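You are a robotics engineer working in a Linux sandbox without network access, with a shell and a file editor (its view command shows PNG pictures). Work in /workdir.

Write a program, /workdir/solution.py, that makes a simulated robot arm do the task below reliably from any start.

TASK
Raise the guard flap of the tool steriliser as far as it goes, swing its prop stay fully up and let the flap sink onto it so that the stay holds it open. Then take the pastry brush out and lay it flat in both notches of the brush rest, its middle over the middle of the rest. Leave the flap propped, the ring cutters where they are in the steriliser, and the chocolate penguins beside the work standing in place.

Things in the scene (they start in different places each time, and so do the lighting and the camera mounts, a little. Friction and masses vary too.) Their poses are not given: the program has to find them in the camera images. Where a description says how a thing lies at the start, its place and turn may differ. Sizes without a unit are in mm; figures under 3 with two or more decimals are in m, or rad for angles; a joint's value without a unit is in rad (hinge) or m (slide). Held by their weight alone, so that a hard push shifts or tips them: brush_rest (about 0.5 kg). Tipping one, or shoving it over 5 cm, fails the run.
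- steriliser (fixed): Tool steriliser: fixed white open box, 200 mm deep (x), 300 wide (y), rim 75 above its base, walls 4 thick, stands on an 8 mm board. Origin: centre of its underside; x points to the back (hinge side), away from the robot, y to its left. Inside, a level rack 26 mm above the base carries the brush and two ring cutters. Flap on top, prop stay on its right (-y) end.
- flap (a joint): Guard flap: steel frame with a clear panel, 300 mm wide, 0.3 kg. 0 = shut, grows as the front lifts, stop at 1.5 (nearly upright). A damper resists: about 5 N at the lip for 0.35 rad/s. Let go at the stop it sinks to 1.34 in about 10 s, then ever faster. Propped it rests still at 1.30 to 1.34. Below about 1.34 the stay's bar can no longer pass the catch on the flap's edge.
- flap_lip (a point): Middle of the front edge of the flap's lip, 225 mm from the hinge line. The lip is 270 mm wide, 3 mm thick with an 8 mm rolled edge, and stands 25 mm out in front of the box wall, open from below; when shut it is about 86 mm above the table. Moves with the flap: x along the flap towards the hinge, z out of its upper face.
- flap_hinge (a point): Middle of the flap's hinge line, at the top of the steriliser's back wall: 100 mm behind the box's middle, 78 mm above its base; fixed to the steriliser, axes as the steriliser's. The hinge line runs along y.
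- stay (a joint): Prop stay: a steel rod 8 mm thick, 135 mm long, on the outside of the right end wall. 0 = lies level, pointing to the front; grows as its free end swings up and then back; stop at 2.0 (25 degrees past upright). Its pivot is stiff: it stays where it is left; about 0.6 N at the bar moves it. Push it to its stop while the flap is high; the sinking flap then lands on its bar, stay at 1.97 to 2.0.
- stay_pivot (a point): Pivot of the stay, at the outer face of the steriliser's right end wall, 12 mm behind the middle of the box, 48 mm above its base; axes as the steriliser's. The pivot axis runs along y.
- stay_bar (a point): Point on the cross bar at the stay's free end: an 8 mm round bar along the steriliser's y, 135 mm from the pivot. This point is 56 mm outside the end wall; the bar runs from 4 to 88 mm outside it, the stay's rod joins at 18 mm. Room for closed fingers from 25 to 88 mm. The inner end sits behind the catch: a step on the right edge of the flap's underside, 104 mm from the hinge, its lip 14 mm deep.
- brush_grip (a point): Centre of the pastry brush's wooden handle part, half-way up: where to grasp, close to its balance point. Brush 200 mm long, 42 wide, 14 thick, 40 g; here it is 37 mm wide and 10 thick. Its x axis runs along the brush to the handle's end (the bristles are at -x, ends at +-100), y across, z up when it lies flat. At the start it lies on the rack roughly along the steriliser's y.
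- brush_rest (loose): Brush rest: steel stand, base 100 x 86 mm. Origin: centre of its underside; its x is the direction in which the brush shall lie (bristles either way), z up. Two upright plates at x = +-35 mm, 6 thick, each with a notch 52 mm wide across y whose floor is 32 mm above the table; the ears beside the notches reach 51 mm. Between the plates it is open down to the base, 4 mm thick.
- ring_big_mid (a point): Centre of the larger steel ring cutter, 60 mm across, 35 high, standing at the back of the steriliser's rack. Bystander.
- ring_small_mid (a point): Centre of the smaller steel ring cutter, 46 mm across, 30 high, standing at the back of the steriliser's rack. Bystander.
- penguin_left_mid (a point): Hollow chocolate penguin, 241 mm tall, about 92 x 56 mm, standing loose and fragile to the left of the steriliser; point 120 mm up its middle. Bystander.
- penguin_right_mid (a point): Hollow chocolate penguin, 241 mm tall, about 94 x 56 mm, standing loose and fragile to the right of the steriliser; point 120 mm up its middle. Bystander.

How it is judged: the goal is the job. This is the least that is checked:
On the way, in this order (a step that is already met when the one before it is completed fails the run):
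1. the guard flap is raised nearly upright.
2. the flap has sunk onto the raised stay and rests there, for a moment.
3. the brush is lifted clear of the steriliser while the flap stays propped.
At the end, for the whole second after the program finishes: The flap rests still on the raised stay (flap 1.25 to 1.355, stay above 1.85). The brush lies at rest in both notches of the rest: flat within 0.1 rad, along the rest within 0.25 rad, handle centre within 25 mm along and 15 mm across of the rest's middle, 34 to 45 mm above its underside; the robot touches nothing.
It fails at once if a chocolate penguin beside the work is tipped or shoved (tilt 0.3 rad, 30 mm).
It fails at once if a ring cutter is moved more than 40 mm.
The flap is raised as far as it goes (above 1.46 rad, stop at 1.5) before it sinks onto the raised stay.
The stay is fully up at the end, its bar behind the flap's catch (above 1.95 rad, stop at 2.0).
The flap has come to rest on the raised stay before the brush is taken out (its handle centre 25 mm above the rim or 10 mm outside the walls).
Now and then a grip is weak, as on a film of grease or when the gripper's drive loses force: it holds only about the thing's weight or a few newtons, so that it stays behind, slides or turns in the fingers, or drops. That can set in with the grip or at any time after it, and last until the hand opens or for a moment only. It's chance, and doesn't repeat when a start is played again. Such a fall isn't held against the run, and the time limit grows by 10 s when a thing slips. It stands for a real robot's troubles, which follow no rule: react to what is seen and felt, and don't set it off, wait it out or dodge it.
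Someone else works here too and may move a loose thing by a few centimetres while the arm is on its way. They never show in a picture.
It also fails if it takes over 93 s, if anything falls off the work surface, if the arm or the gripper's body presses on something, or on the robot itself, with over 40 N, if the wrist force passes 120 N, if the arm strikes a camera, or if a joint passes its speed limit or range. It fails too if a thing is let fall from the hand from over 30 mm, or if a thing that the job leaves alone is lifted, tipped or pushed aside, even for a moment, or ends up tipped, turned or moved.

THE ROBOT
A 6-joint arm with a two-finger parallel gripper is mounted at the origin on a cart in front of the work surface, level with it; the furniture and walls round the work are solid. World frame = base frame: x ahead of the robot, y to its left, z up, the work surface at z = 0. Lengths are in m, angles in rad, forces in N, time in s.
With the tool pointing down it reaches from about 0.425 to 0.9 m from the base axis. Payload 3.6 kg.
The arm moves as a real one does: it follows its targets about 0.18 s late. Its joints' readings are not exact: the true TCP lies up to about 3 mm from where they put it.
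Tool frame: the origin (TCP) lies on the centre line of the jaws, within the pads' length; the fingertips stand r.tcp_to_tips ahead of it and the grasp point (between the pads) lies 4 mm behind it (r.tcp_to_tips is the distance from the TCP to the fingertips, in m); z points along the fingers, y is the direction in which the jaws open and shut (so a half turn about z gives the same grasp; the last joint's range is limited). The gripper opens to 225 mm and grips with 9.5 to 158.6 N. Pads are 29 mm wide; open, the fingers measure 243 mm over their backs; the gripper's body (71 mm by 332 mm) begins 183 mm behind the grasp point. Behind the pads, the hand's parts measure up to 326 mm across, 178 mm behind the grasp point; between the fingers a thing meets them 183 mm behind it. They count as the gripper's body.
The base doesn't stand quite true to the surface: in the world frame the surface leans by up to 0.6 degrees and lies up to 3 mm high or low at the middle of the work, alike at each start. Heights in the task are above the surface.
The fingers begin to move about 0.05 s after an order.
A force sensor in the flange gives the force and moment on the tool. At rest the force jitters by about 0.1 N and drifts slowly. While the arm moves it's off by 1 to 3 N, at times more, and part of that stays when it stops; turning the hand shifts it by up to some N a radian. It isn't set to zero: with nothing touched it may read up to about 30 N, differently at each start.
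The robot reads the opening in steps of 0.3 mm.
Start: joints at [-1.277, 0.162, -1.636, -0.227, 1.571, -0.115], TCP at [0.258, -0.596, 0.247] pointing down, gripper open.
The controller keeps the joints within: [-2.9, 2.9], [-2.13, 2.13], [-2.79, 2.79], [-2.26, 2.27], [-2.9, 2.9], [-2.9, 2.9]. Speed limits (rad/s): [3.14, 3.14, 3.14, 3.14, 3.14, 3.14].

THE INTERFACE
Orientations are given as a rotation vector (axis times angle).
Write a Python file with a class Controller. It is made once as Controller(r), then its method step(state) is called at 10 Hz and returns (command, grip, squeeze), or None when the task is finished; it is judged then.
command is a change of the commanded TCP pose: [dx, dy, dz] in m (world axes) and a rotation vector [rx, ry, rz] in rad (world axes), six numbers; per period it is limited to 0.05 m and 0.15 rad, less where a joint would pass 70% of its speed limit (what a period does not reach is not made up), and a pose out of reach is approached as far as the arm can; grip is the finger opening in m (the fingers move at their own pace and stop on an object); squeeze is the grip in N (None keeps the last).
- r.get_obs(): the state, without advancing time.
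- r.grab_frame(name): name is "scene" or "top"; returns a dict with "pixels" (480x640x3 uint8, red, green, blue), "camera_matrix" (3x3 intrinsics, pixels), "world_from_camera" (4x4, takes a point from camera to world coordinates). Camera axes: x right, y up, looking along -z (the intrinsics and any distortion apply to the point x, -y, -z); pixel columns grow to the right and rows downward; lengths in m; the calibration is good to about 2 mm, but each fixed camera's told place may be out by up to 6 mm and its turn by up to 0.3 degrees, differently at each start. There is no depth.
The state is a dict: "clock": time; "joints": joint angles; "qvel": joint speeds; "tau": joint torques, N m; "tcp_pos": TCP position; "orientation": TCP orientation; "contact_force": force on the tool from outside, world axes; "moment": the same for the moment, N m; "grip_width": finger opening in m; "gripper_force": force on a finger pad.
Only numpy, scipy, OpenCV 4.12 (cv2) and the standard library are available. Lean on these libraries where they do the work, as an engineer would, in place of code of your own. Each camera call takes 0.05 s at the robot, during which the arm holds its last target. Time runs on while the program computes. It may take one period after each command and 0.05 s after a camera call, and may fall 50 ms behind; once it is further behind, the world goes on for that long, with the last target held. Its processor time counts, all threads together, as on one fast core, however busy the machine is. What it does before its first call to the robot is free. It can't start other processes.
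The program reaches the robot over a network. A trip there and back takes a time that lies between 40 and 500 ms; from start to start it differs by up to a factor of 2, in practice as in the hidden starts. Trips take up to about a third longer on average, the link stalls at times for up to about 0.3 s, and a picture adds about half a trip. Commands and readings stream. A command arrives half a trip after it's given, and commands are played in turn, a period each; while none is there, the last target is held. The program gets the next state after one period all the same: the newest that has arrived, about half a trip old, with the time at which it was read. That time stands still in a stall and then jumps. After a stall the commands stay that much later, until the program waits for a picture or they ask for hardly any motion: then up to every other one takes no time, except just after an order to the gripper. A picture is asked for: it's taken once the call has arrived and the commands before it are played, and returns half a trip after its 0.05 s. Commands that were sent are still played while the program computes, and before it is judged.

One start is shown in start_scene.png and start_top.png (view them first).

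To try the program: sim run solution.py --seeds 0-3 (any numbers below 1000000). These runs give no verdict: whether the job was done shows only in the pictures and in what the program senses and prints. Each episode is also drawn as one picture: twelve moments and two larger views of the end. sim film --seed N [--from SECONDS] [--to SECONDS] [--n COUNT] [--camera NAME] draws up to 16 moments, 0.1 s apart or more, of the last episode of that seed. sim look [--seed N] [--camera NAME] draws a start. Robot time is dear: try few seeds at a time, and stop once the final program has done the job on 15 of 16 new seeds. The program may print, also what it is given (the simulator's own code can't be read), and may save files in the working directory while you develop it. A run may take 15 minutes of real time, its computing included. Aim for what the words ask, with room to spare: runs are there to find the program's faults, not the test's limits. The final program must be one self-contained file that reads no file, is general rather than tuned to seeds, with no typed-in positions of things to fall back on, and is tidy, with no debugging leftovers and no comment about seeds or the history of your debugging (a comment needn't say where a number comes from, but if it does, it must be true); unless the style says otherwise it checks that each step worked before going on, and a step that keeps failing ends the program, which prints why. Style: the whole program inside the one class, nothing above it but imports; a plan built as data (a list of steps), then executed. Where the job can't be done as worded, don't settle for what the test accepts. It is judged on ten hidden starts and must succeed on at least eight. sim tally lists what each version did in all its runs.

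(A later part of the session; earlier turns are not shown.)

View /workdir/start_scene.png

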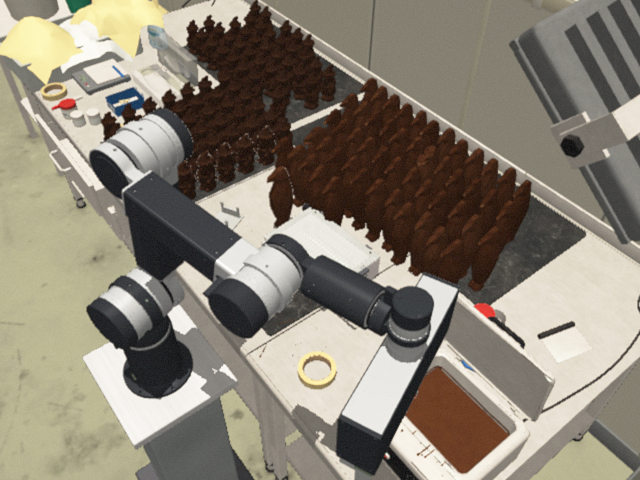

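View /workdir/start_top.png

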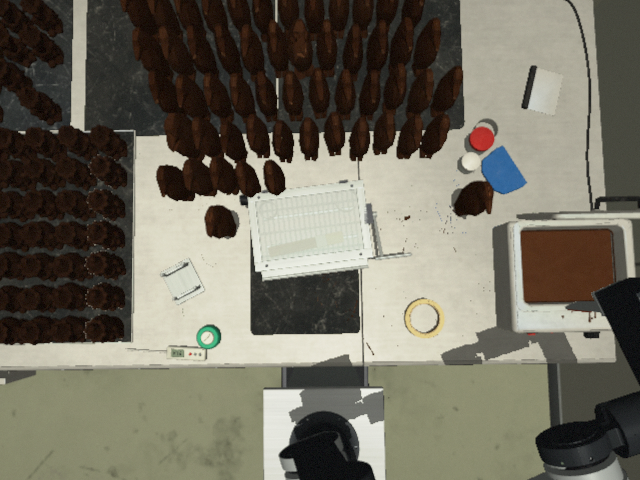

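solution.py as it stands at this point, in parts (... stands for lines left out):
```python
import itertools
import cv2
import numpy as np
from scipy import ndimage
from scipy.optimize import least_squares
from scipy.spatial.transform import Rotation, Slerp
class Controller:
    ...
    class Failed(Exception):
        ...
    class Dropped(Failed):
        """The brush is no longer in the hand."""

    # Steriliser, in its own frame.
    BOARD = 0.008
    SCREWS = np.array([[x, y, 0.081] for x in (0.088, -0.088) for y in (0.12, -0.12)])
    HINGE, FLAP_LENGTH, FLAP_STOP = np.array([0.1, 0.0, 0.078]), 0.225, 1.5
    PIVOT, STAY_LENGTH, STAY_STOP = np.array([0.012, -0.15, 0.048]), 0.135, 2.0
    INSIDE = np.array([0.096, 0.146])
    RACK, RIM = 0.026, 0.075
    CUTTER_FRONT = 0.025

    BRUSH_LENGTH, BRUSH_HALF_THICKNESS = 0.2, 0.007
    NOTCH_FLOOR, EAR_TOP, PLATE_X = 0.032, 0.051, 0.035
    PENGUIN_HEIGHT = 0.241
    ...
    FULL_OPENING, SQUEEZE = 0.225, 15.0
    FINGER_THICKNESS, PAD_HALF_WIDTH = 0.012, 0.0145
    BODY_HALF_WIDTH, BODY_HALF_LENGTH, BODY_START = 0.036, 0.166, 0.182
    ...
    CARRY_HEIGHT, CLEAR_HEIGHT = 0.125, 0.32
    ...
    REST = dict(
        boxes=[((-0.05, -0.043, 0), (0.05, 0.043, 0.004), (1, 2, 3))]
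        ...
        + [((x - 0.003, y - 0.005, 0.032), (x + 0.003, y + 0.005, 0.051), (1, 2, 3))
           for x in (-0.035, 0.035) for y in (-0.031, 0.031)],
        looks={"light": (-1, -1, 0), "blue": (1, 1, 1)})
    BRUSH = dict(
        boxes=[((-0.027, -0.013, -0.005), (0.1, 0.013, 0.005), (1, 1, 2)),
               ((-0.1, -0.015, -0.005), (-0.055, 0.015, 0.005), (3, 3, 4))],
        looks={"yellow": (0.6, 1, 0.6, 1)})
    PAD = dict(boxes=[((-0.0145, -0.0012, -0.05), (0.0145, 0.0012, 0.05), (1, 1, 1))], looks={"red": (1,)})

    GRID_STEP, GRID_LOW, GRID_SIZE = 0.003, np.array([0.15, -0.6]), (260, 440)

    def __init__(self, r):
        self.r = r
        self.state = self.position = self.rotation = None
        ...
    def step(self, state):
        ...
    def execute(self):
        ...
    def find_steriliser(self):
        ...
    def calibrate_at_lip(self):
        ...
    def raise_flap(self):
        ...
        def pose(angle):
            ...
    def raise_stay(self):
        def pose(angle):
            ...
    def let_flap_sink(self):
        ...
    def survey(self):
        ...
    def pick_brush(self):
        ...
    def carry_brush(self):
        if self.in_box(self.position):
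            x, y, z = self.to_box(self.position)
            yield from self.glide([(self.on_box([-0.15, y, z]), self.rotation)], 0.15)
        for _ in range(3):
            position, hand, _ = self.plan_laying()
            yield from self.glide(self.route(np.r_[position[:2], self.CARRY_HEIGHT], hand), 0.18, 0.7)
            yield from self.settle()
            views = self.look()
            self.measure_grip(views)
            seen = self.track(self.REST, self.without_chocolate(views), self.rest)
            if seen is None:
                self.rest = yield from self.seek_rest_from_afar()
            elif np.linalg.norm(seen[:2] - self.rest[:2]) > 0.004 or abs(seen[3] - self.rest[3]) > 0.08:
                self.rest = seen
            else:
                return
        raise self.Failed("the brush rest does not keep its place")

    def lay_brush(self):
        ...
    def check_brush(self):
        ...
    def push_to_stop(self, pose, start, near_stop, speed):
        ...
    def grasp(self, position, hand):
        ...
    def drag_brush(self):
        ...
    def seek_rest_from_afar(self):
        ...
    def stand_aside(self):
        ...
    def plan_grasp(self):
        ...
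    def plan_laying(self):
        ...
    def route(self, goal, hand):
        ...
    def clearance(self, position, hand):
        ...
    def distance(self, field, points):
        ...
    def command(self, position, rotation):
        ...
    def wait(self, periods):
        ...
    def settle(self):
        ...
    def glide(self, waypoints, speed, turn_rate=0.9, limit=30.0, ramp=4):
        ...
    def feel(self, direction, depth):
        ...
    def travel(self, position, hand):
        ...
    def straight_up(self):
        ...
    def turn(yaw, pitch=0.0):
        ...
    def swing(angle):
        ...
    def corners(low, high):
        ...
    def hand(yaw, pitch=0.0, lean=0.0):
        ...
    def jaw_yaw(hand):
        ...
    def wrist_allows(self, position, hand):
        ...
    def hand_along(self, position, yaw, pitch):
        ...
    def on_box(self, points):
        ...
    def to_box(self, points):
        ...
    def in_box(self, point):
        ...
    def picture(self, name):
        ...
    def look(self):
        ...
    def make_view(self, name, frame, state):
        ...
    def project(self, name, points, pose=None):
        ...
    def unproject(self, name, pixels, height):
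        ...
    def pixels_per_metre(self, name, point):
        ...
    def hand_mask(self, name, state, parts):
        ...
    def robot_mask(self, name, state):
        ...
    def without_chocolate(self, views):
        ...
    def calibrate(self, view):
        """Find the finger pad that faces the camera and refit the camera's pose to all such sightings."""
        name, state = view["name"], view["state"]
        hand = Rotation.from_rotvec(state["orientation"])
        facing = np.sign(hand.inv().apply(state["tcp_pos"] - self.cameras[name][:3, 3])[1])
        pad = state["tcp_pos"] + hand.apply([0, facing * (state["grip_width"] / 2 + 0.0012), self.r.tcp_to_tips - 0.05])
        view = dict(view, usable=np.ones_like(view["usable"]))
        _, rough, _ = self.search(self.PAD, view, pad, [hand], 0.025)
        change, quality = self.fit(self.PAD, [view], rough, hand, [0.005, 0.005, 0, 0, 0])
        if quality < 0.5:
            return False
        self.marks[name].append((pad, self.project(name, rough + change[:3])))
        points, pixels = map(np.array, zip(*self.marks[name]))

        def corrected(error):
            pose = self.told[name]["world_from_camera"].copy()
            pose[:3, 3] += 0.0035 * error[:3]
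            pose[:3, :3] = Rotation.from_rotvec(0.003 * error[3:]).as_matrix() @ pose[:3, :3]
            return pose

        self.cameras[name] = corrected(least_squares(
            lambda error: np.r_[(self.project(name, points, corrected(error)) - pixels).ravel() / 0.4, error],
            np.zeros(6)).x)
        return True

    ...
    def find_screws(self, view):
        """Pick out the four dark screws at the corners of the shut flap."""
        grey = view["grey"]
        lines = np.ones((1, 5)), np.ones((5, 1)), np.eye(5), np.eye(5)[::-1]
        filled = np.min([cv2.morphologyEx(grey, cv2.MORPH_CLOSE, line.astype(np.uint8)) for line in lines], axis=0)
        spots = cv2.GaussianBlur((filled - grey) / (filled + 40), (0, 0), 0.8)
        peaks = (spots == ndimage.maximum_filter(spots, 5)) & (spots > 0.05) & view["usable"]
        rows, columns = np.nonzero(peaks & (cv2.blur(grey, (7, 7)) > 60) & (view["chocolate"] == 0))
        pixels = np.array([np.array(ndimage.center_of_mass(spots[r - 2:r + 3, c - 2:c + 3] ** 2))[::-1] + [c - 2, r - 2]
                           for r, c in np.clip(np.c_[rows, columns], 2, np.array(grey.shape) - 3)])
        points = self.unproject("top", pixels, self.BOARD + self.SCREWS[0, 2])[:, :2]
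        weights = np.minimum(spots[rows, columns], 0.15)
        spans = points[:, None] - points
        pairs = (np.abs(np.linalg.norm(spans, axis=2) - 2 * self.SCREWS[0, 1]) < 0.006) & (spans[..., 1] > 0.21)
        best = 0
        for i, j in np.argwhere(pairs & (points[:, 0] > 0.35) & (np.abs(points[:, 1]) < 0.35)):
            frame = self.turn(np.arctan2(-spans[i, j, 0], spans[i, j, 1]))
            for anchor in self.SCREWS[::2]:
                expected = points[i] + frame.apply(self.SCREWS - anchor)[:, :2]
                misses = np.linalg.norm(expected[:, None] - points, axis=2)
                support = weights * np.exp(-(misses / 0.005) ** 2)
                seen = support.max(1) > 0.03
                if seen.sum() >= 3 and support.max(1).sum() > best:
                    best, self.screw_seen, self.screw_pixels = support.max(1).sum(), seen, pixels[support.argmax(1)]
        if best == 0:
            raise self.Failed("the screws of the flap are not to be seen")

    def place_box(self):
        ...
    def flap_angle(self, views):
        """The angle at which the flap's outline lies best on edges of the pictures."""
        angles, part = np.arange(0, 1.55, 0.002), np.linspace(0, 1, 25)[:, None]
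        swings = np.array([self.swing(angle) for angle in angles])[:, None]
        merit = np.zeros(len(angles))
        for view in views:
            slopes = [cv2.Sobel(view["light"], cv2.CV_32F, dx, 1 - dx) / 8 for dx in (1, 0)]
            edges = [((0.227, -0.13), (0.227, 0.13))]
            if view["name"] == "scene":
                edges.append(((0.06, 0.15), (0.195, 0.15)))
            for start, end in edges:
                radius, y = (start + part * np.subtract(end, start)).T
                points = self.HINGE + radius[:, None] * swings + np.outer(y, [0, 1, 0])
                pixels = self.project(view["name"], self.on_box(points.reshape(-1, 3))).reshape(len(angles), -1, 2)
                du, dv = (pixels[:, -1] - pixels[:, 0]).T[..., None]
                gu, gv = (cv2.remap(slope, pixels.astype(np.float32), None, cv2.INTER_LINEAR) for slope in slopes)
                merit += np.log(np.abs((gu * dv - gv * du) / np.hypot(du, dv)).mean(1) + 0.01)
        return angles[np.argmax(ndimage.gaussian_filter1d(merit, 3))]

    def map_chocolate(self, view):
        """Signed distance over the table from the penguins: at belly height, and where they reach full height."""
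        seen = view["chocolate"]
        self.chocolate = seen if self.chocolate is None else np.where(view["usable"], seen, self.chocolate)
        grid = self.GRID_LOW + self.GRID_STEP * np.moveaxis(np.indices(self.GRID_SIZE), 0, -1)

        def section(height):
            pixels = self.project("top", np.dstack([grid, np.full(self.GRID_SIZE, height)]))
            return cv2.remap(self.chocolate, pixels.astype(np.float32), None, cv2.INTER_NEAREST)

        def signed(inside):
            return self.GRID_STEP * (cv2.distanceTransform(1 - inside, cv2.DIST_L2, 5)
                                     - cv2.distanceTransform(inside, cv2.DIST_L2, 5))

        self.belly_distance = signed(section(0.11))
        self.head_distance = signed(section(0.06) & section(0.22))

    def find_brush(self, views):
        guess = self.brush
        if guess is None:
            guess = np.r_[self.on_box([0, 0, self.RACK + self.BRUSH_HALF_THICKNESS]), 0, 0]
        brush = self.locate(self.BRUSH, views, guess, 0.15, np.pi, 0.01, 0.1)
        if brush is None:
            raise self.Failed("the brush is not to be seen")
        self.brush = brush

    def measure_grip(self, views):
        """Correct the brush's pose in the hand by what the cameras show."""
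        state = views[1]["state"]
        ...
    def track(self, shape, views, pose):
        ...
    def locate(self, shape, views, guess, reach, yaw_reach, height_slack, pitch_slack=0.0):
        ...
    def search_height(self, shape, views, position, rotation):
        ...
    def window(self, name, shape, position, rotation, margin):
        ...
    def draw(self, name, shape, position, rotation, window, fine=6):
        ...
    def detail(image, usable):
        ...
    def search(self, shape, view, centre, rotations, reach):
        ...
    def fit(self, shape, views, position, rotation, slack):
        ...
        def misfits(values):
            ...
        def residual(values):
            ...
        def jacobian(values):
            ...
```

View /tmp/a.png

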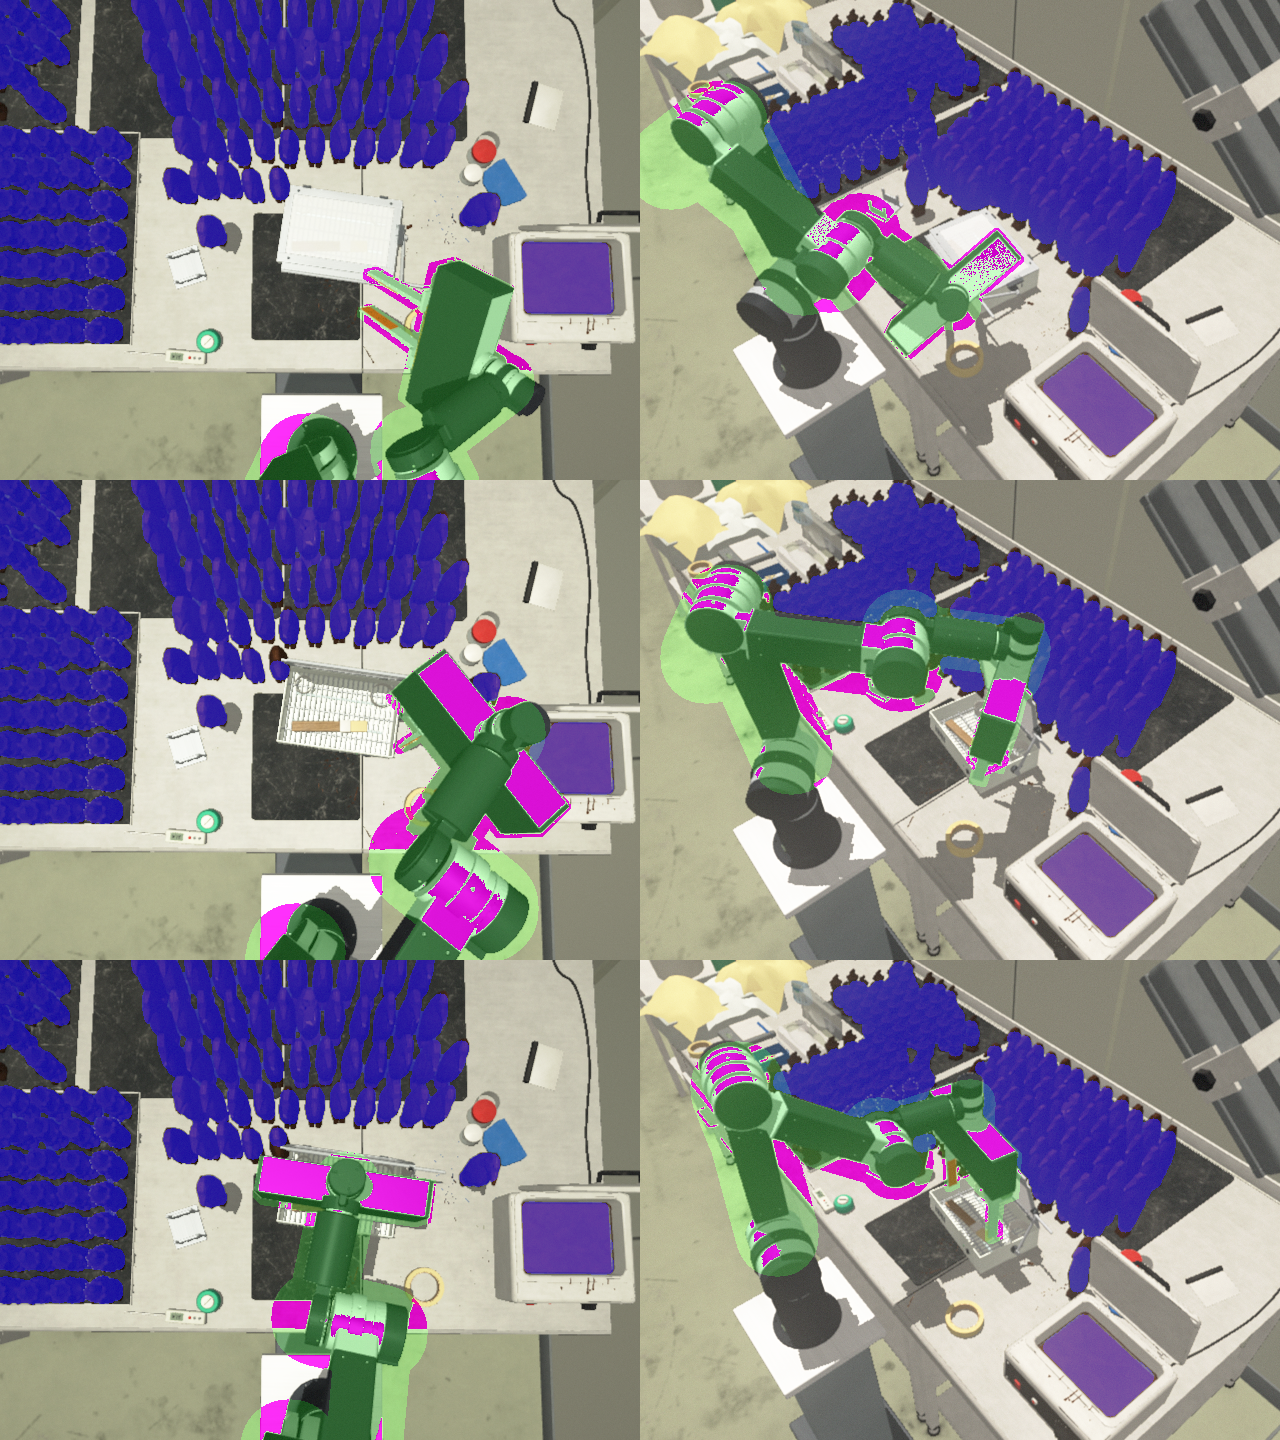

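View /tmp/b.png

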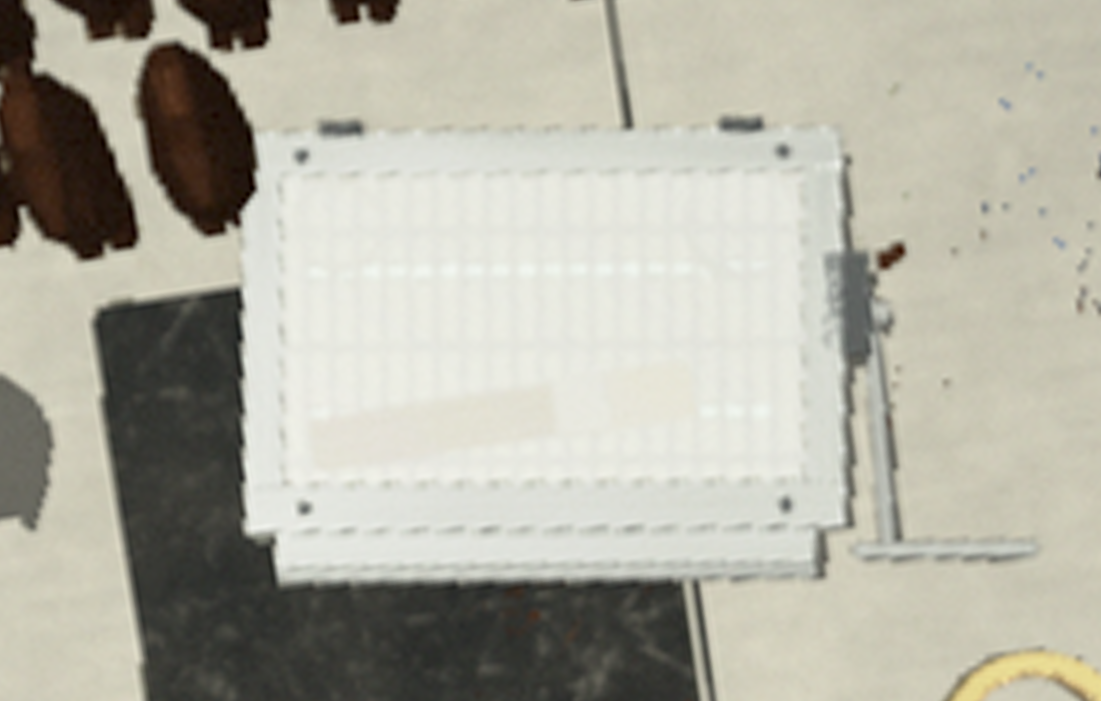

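```bash
cd /workdir; cat > dev/t3.py <<'E'
import sys;sys.path.insert(0,'.')
from solution import *
import pickle,time,types
np.set_printoptions(precision=4,suppress=True,linewidth=170)
log,fr=pickle.load(open('data/s1_410979.pkl','rb'))
c=Controller(types.SimpleNamespace(tcp_to_tips=.008))
V=[[c.make_view(n,f[n],f['st']) for n in('top','scene')] for f in fr]
ims=[]
for k,j in((1,0),(4,0),(4,1),(5,1)):
    v=dict(V[k][j],usable=np.ones((480,640),bool));st=v['state'];n=v['name'];hand=Rotation.from_rotvec(st['orientation'])
    f=np.sign(hand.inv().apply(st['tcp_pos']-c.cameras[n][:3,3])[1]);pad=st['tcp_pos']+hand.apply([0,f*(st['grip_width']/2+.0012),-.042])
    _,rough,_=c.search(c.PAD,v,pad,[hand],.025)
    for w in (.012,.013,.0145,.016):
        print(k,n,w,np.array([c.fit(dict(c.PAD,boxes=[((-w,-.0012,-L),(w,.0012,L),(1,1,1))]),[v],rough,hand,[.005,.005,0,0,0])[1] for L in (.046,.048,.049,.05,.051,.052,.054)]))
    u0=c.project(n,pad).round().astype(int)-32;Z=12
    im=cv2.resize(fr[k][n]['pixels'][u0[1]:u0[1]+64,u0[0]:u0[0]+64,::-1],None,fx=Z,fy=Z,interpolation=cv2.INTER_NEAREST)
    ch,_=c.fit(c.PAD,[v],rough,hand,[.005,.005,0,0,0])
    cv2.polylines(im,[cv2.convexHull(((c.project(n,rough+ch[:3]+hand.apply(c.corners(*c.PAD['boxes'][0][:2])))-u0+.5)*Z).astype(np.int32))],True,(0,255,0));ims.append(im)
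cv2.imwrite('/tmp/a.png',np.vstack([np.hstack(ims[:2]),np.hstack(ims[2:])]))
E
python3 dev/t3.py
```

View /tmp/a.png

```text
1 top 0.012 [0.7894 0.8711 0.9154 0.9521 0.9557 0.9363 0.8737]
1 top 0.013 [0.8024 0.8967 0.9325 0.966  0.9708 0.9491 0.8821]
1 top 0.0145 [0.7113 0.8081 0.8552 0.8557 0.8811 0.8516 0.7744]
1 top 0.016 [0.5429 0.6153 0.6672 0.6626 0.657  0.6608 0.597 ]
4 top 0.012 [0.5802 0.7263 0.7641 0.8103 0.8374 0.8397 0.762 ]
4 top 0.013 [0.7003 0.8024 0.8594 0.9094 0.9336 0.9237 0.8269]
4 top 0.0145 [0.6574 0.7478 0.8007 0.8403 0.8625 0.8446 0.7517]
4 top 0.016 [0.4399 0.5206 0.5833 0.6197 0.635  0.6229 0.5297]
4 scene 0.012 [0.6415 0.7399 0.7945 0.8358 0.8465 0.8587 0.8057]
4 scene 0.013 [0.6774 0.8017 0.8599 0.9011 0.9259 0.9254 0.8595]
4 scene 0.0145 [0.6446 0.7708 0.8268 0.8639 0.8919 0.8829 0.8208]
4 scene 0.016 [0.4802 0.5907 0.6372 0.678  0.6937 0.6807 0.6279]
5 scene 0.012 [0.7578 0.8395 0.8748 0.8973 0.9008 0.8887 0.8355]
5 scene 0.013 [0.7868 0.885  0.9176 0.9367 0.9473 0.9341 0.8672]
5 scene 0.0145 [0.7313 0.8262 0.8588 0.8792 0.8845 0.8733 0.8068]
5 scene 0.016 [0.5867 0.6686 0.6945 0.7086 0.7106 0.7005 0.6439]
```

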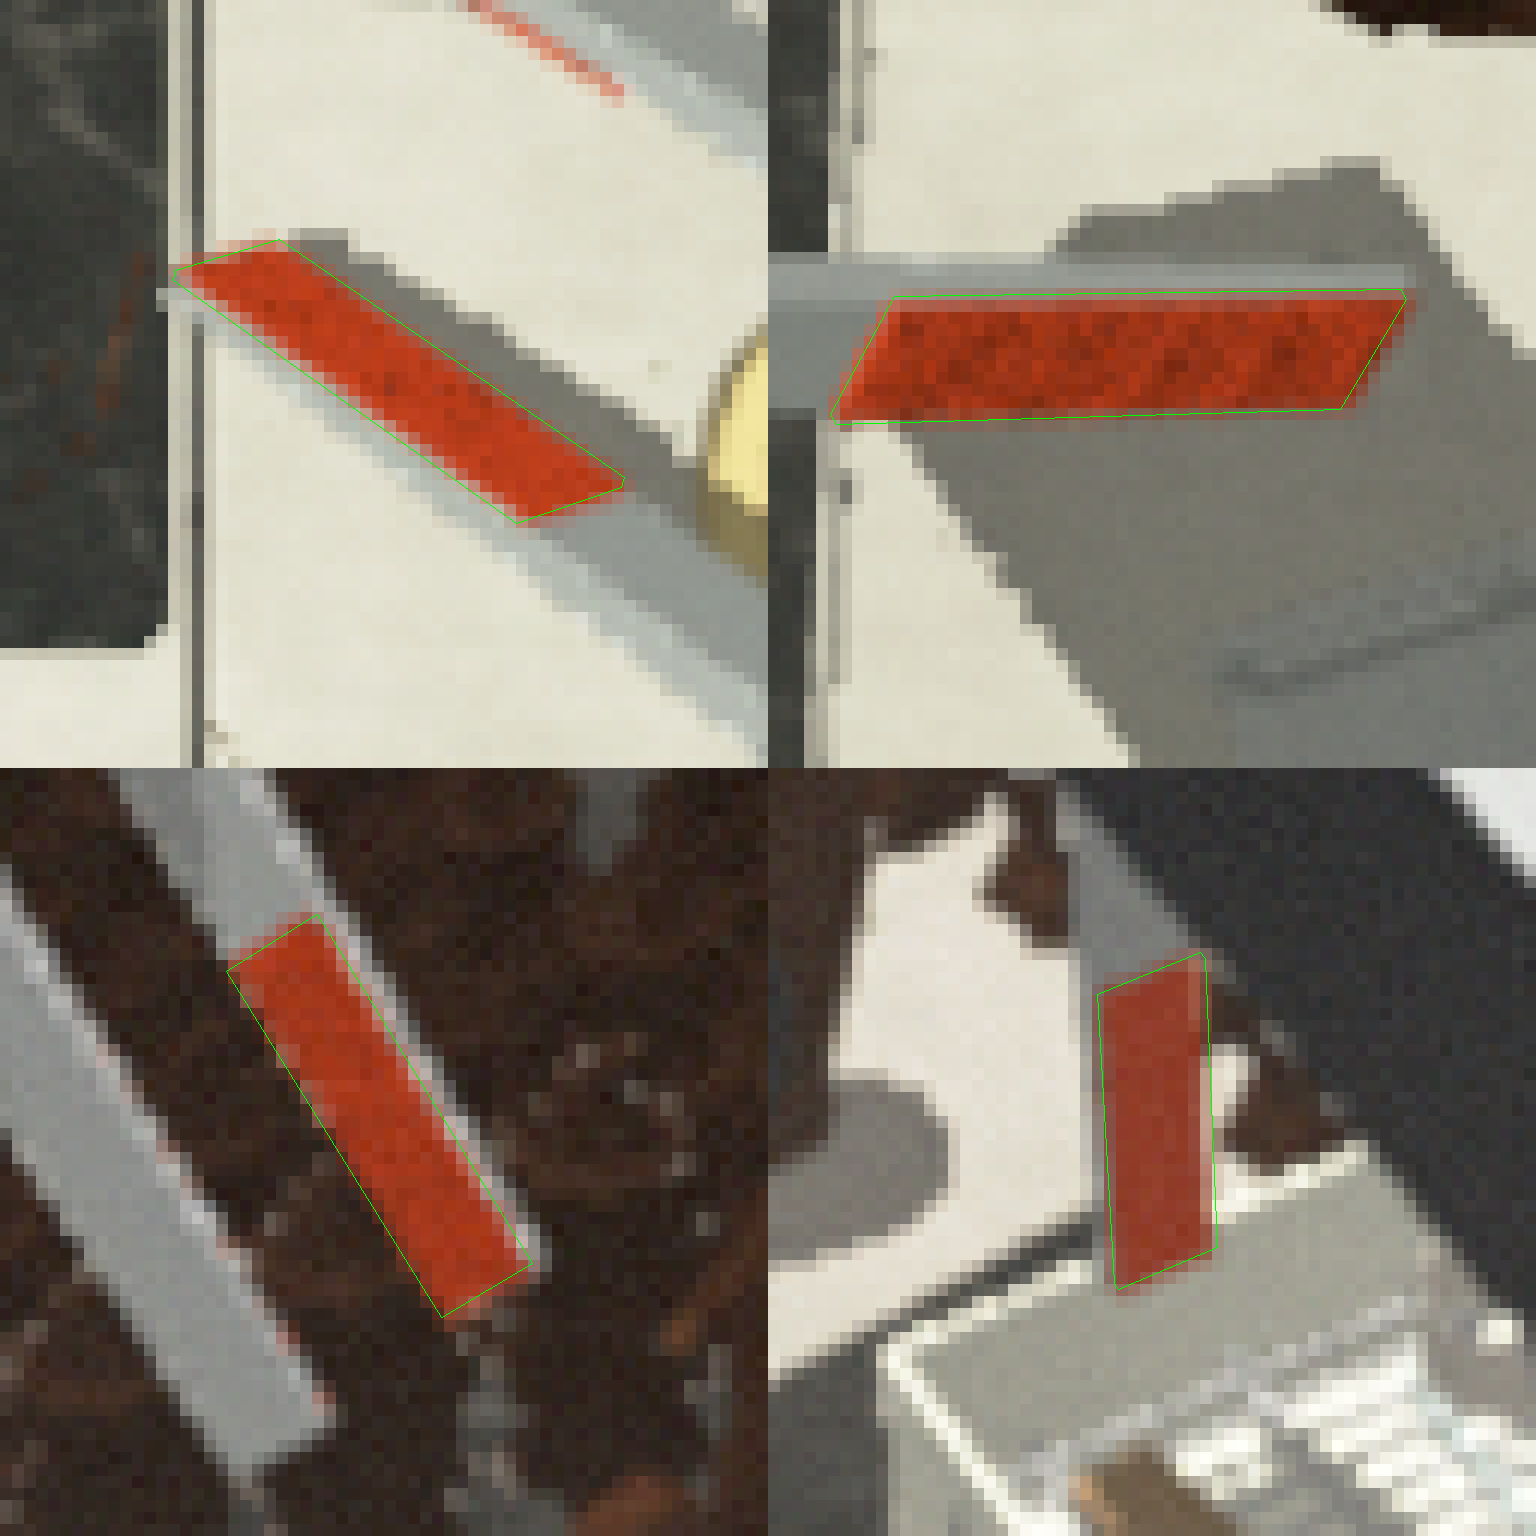

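```bash
cd /workdir; python3 - <<'E'
import re
s=open('solution.py').read()
def rep(a,b):
    global s
    assert s.count(a)==1,(s.count(a),a)
    s=s.replace(a,b)
rep('''    PAD = dict(boxes=[((-0.0145, -0.0012, -0.05), (0.0145, 0.0012, 0.05), (1, 1, 1))], looks={"red": (1,)})''',
'''    PAD_CORNER = np.array([0.0133, 0.001, 0.0513])
    PAD = dict(boxes=[(-PAD_CORNER, PAD_CORNER, (1, 1, 1))], looks={"red": (1,)})''')
rep('''        pad = state["tcp_pos"] + hand.apply([0, facing * (state["grip_width"] / 2 + 0.0012), self.r.tcp_to_tips - 0.05])
''','''        pad = state["tcp_pos"] + hand.apply([0, facing * (state["grip_width"] / 2 + self.PAD_CORNER[1]),
                                             self.r.tcp_to_tips - self.PAD_CORNER[2]])
''')
rep('''< 0.006) & (spans[..., 1] > 0.21)
        best = 0
''','''< 0.007) & (spans[..., 1] > 0.21)
        best = 0
''')
rep('''                expected = points[i] + frame.apply(self.SCREWS - anchor)[:, :2]
                misses = np.linalg.norm(expected[:, None] - points, axis=2)
                support = weights * np.exp(-(misses / 0.005) ** 2)
                seen = support.max(1) > 0.03
                if seen.sum() >= 3 and support.max(1).sum() > best:
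                    best, self.screw_seen, self.screw_pixels = support.max(1).sum(), seen, pixels[support.argmax(1)]
''','''                origin = np.r_[(points[i] + points[j]) / 2, self.BOARD] - frame.apply([anchor[0], 0, 0])
                misses = np.linalg.norm((origin + frame.apply(self.SCREWS))[:, None, :2] - points, axis=2)
                support = weights * np.exp(-(misses / 0.007) ** 2)
                seen = support.max(1) > 0.025
                if seen.sum() >= 3:
                    lip = self.edge_strength(view, origin + frame.apply(self.flap_edge(0.0, *self.LIP_EDGE)))
                    merit = support.max(1).sum() + min(lip, 0.2)
                    if lip > 0.02 and merit > best:
                        best, self.screw_seen, self.screw_pixels = merit, seen, pixels[support.argmax(1)]
''')
a=s.index('        angles, part = np.arange(0, 1.55');b=s.index('    def map_chocolate')
s=s[:a]+'''        angles, merit = np.arange(0, 1.55, 0.002), 0
        for view, edge in ((views[0], self.LIP_EDGE), (views[1], self.LIP_EDGE), (views[1], self.LEFT_EDGE)):
            lines = np.array([self.flap_edge(angle, *edge) for angle in angles])
            merit += np.log(self.edge_strength(view, self.on_box(lines.reshape(-1, 3)).reshape(lines.shape)) + 0.01)
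        return angles[np.argmax(ndimage.gaussian_filter1d(merit, 3))]

    def flap_edge(self, angle, start, end):
        """Points of a line on the flap, whose ends are given as (distance from the hinge, y)."""
        radius, y = np.linspace(start, end, 25).T
        return self.HINGE + np.outer(radius, self.swing(angle)) + np.outer(y, [0, 1, 0])

    def edge_strength(self, view, lines):
        """Mean slope of the brightness across straight lines, each given as a row of world points."""
        pixels = self.project(view["name"], lines)
        along = pixels[..., -1:, :] - pixels[..., :1, :]
        across = along[..., ::-1] * [1, -1] / np.linalg.norm(along, axis=-1, keepdims=True)
        left, right = (ndimage.map_coordinates(view["light"], np.moveaxis(side, -1, 0)[::-1], order=1, mode="nearest")
                       for side in (pixels + across, pixels - across))
        return np.abs(left - right).mean(-1) / 2

'''+s[b:]
rep('''    PIVOT, STAY_LENGTH''','''    LIP_EDGE, LEFT_EDGE = ((0.227, -0.13), (0.227, 0.13)), ((0.06, 0.15), (0.195, 0.15))
    PIVOT, STAY_LENGTH''')
rep('''            yield from self.glide(self.route(np.r_[position[:2], self.CARRY_HEIGHT], hand), 0.18, 0.7)
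''','''            # Leaning away from the top camera uncovers the brush and the rest below it.
            hand = self.hand(self.jaw_yaw(hand), 0, -0.25)
            yield from self.glide(self.route(np.r_[position[:2], self.CARRY_HEIGHT], hand), 0.18, 0.7)
''')
rep('''        if brush is None:
            raise self.Failed("the brush is not to be seen")
        self.brush = brush
''','''        if brush is None:
            raise self.Failed("the brush is not to be seen")
        on_rack = self.BOARD + self.RACK + self.BRUSH_HALF_THICKNESS
        if self.in_box(brush[:3]) and abs(brush[2] - on_rack) < 0.012 and abs(brush[4]) < 0.08:
            brush = np.r_[self.unproject("top", [self.project("top", brush[:3])], on_rack)[0], brush[3], 0]
        self.brush = brush
''')
open('solution.py','w').write(s)
E
OMP_NUM_THREADS=1 python3 dev/t2.py
```

View /tmp/b.png

```text
view 0 0.07
choc None 0.07
screw None 0.05
[ 0.5804 -0.0432  0.008  -0.1415]
   fit (array([0.0004, 0.0002, 0.    , 0.    , 0.    ]), 0.9694260090668506)
cal True 0.08
[array([0.0023, 0.0378])] [array([0.0907, 1.1648])]
   fit (array([-0.0003, -0.0006,  0.    ,  0.    ,  0.    ]), 0.937542500589901)
cal True 0.07
[array([-0.325 , -0.2968]), array([0.3119, 0.3472])] [array([0.0907, 1.1648]), array([1.8054, 2.9862])]
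   fit (array([ 0.0004, -0.0003,  0.    ,  0.    ,  0.    ]), 0.9190279032706307)
cal True 0.08
[array([0.0245, 0.0935])] [array([0.8248, 3.0039])]
   fit (array([ 0.0008, -0.0013,  0.    ,  0.    ,  0.    ]), 0.9489449180842294)
cal True 0.07
[array([0.2103, 0.157 ]), array([-0.1986, -0.0703])] [array([0.8248, 3.0039]), array([0.2808, 2.6619])]
[ 0.5755 -0.0441  0.008  -0.139 ]
flap 0.0 0.16
flap 0.0 0.16
flap 1.3980000000000001 0.16
flap 1.334 0.16
flap 1.324 0.16
flap 0.76 0.16
   fit (array([-0.0012,  0.0001,  0.0026,  0.0152,  0.0139]), 0.8550994030041021)
brush None 1.72
[ 0.5412 -0.0181  0.0276  1.5736  0.0139] [-0.0375  0.021   0.0196]
   fit (array([-0.0011,  0.0032,  0.    ,  0.0072,  0.    ]), 0.7128396469993183)
track [ 0.5401 -0.0149  0.0276  1.5808  0.0139] 0.45
   fit (array([ 0.0054, -0.0043,  0.    ,  0.0342,  0.    ]), 0.11461241584087656)
   fit (array([-0.0002, -0.0007,  0.    ,  0.0108,  0.    ]), 0.7071128353090301)
track [ 0.541  -0.0142  0.0276  1.5844  0.    ] 0.76
   fit (array([-0.0003,  0.0023, -0.0047, -0.0196,  0.    ]), 0.6782383594683972)
rest [ 0.4866  0.3671 -0.0047  0.3096  0.    ] 0.9
   fit (array([-0.0003,  0.0024, -0.0029, -0.0203,  0.    ]), 0.4166002254851455)
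rest [ 0.4866  0.3671 -0.0029  0.3089  0.    ] 0.88
   fit (array([-0.0004,  0.0018, -0.0034, -0.0114,  0.    ]), 0.7144046597983739)
rest [ 0.4865  0.3666 -0.0034  0.3178  0.    ] 0.55
(array([ 0.5412, -0.0214,  0.0286]), Rotation.from_matrix(array([[ 1.    ,  0.0028, -0.    ],
                            [ 0.0028, -0.9999,  0.0139],
                            [-0.    , -0.0139, -0.9999]])), np.float64(0.2185379815319723), np.float64(0.00603798153197227))
0 [ 0.5755 -0.0441 -0.1389] 4; 1 [0.5948 0.0494 0.1479] 4; 2 [ 0.575 -0.026 -0.08 ] 4; 3 [ 0.5653 -0.0385  0.0413] 4; 4 [ 0.5513 -0.0166 -0.0763] 4; 5 [ 0.5755 -0.0099 -0.0282] 3; 6 [ 0.5881 -0.0168 -0.0508] 4; 7 [ 0.5668 -0.0156 -0.0599] 4; 8 [0.5618 0.0487 0.1122] 4; 9 [ 0.5984 -0.0422  0.0715] 3; 10 [ 0.605  -0.0125 -0.0683] 4; 11 [ 0.5382 -0.012  -0.135 ] 4; 12 [ 0.5881 -0.0288  0.0503] 4; 13 [0.5715 0.029  0.0509] 4; 14 [ 0.5802 -0.0204  0.1313] 3; 15 [ 0.5588 -0.0385 -0.0783] 4; 16 [ 0.5881 -0.019  -0.036 ] 3; 17 [ 0.6095 -0.0428 -0.0124] 4; 18 [0.5717 0.0205 0.0489] 4; 19 [0.5578 0.0299 0.0767] 4; 20 [0.568  0.0048 0.0321] 3; 21 [ 0.5697  0.0061 -0.0505] 3; 22 [ 0.552  -0.0397  0.0353] 4; 23 [ 0.5723 -0.0308  0.0741] 4; 24 [ 0.5806 -0.0276  0.005 ] 4; 25 [ 0.5661 -0.0433 -0.0499] 4; 26 [ 0.5712 -0.0265  0.0699] 4; 27 [ 0.5983 -0.0096 -0.066 ] 4; 28 [ 0.5594 -0.0027  0.0203] 4; 29 [ 0.5379 -0.0092 -0.0603] 4;
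```

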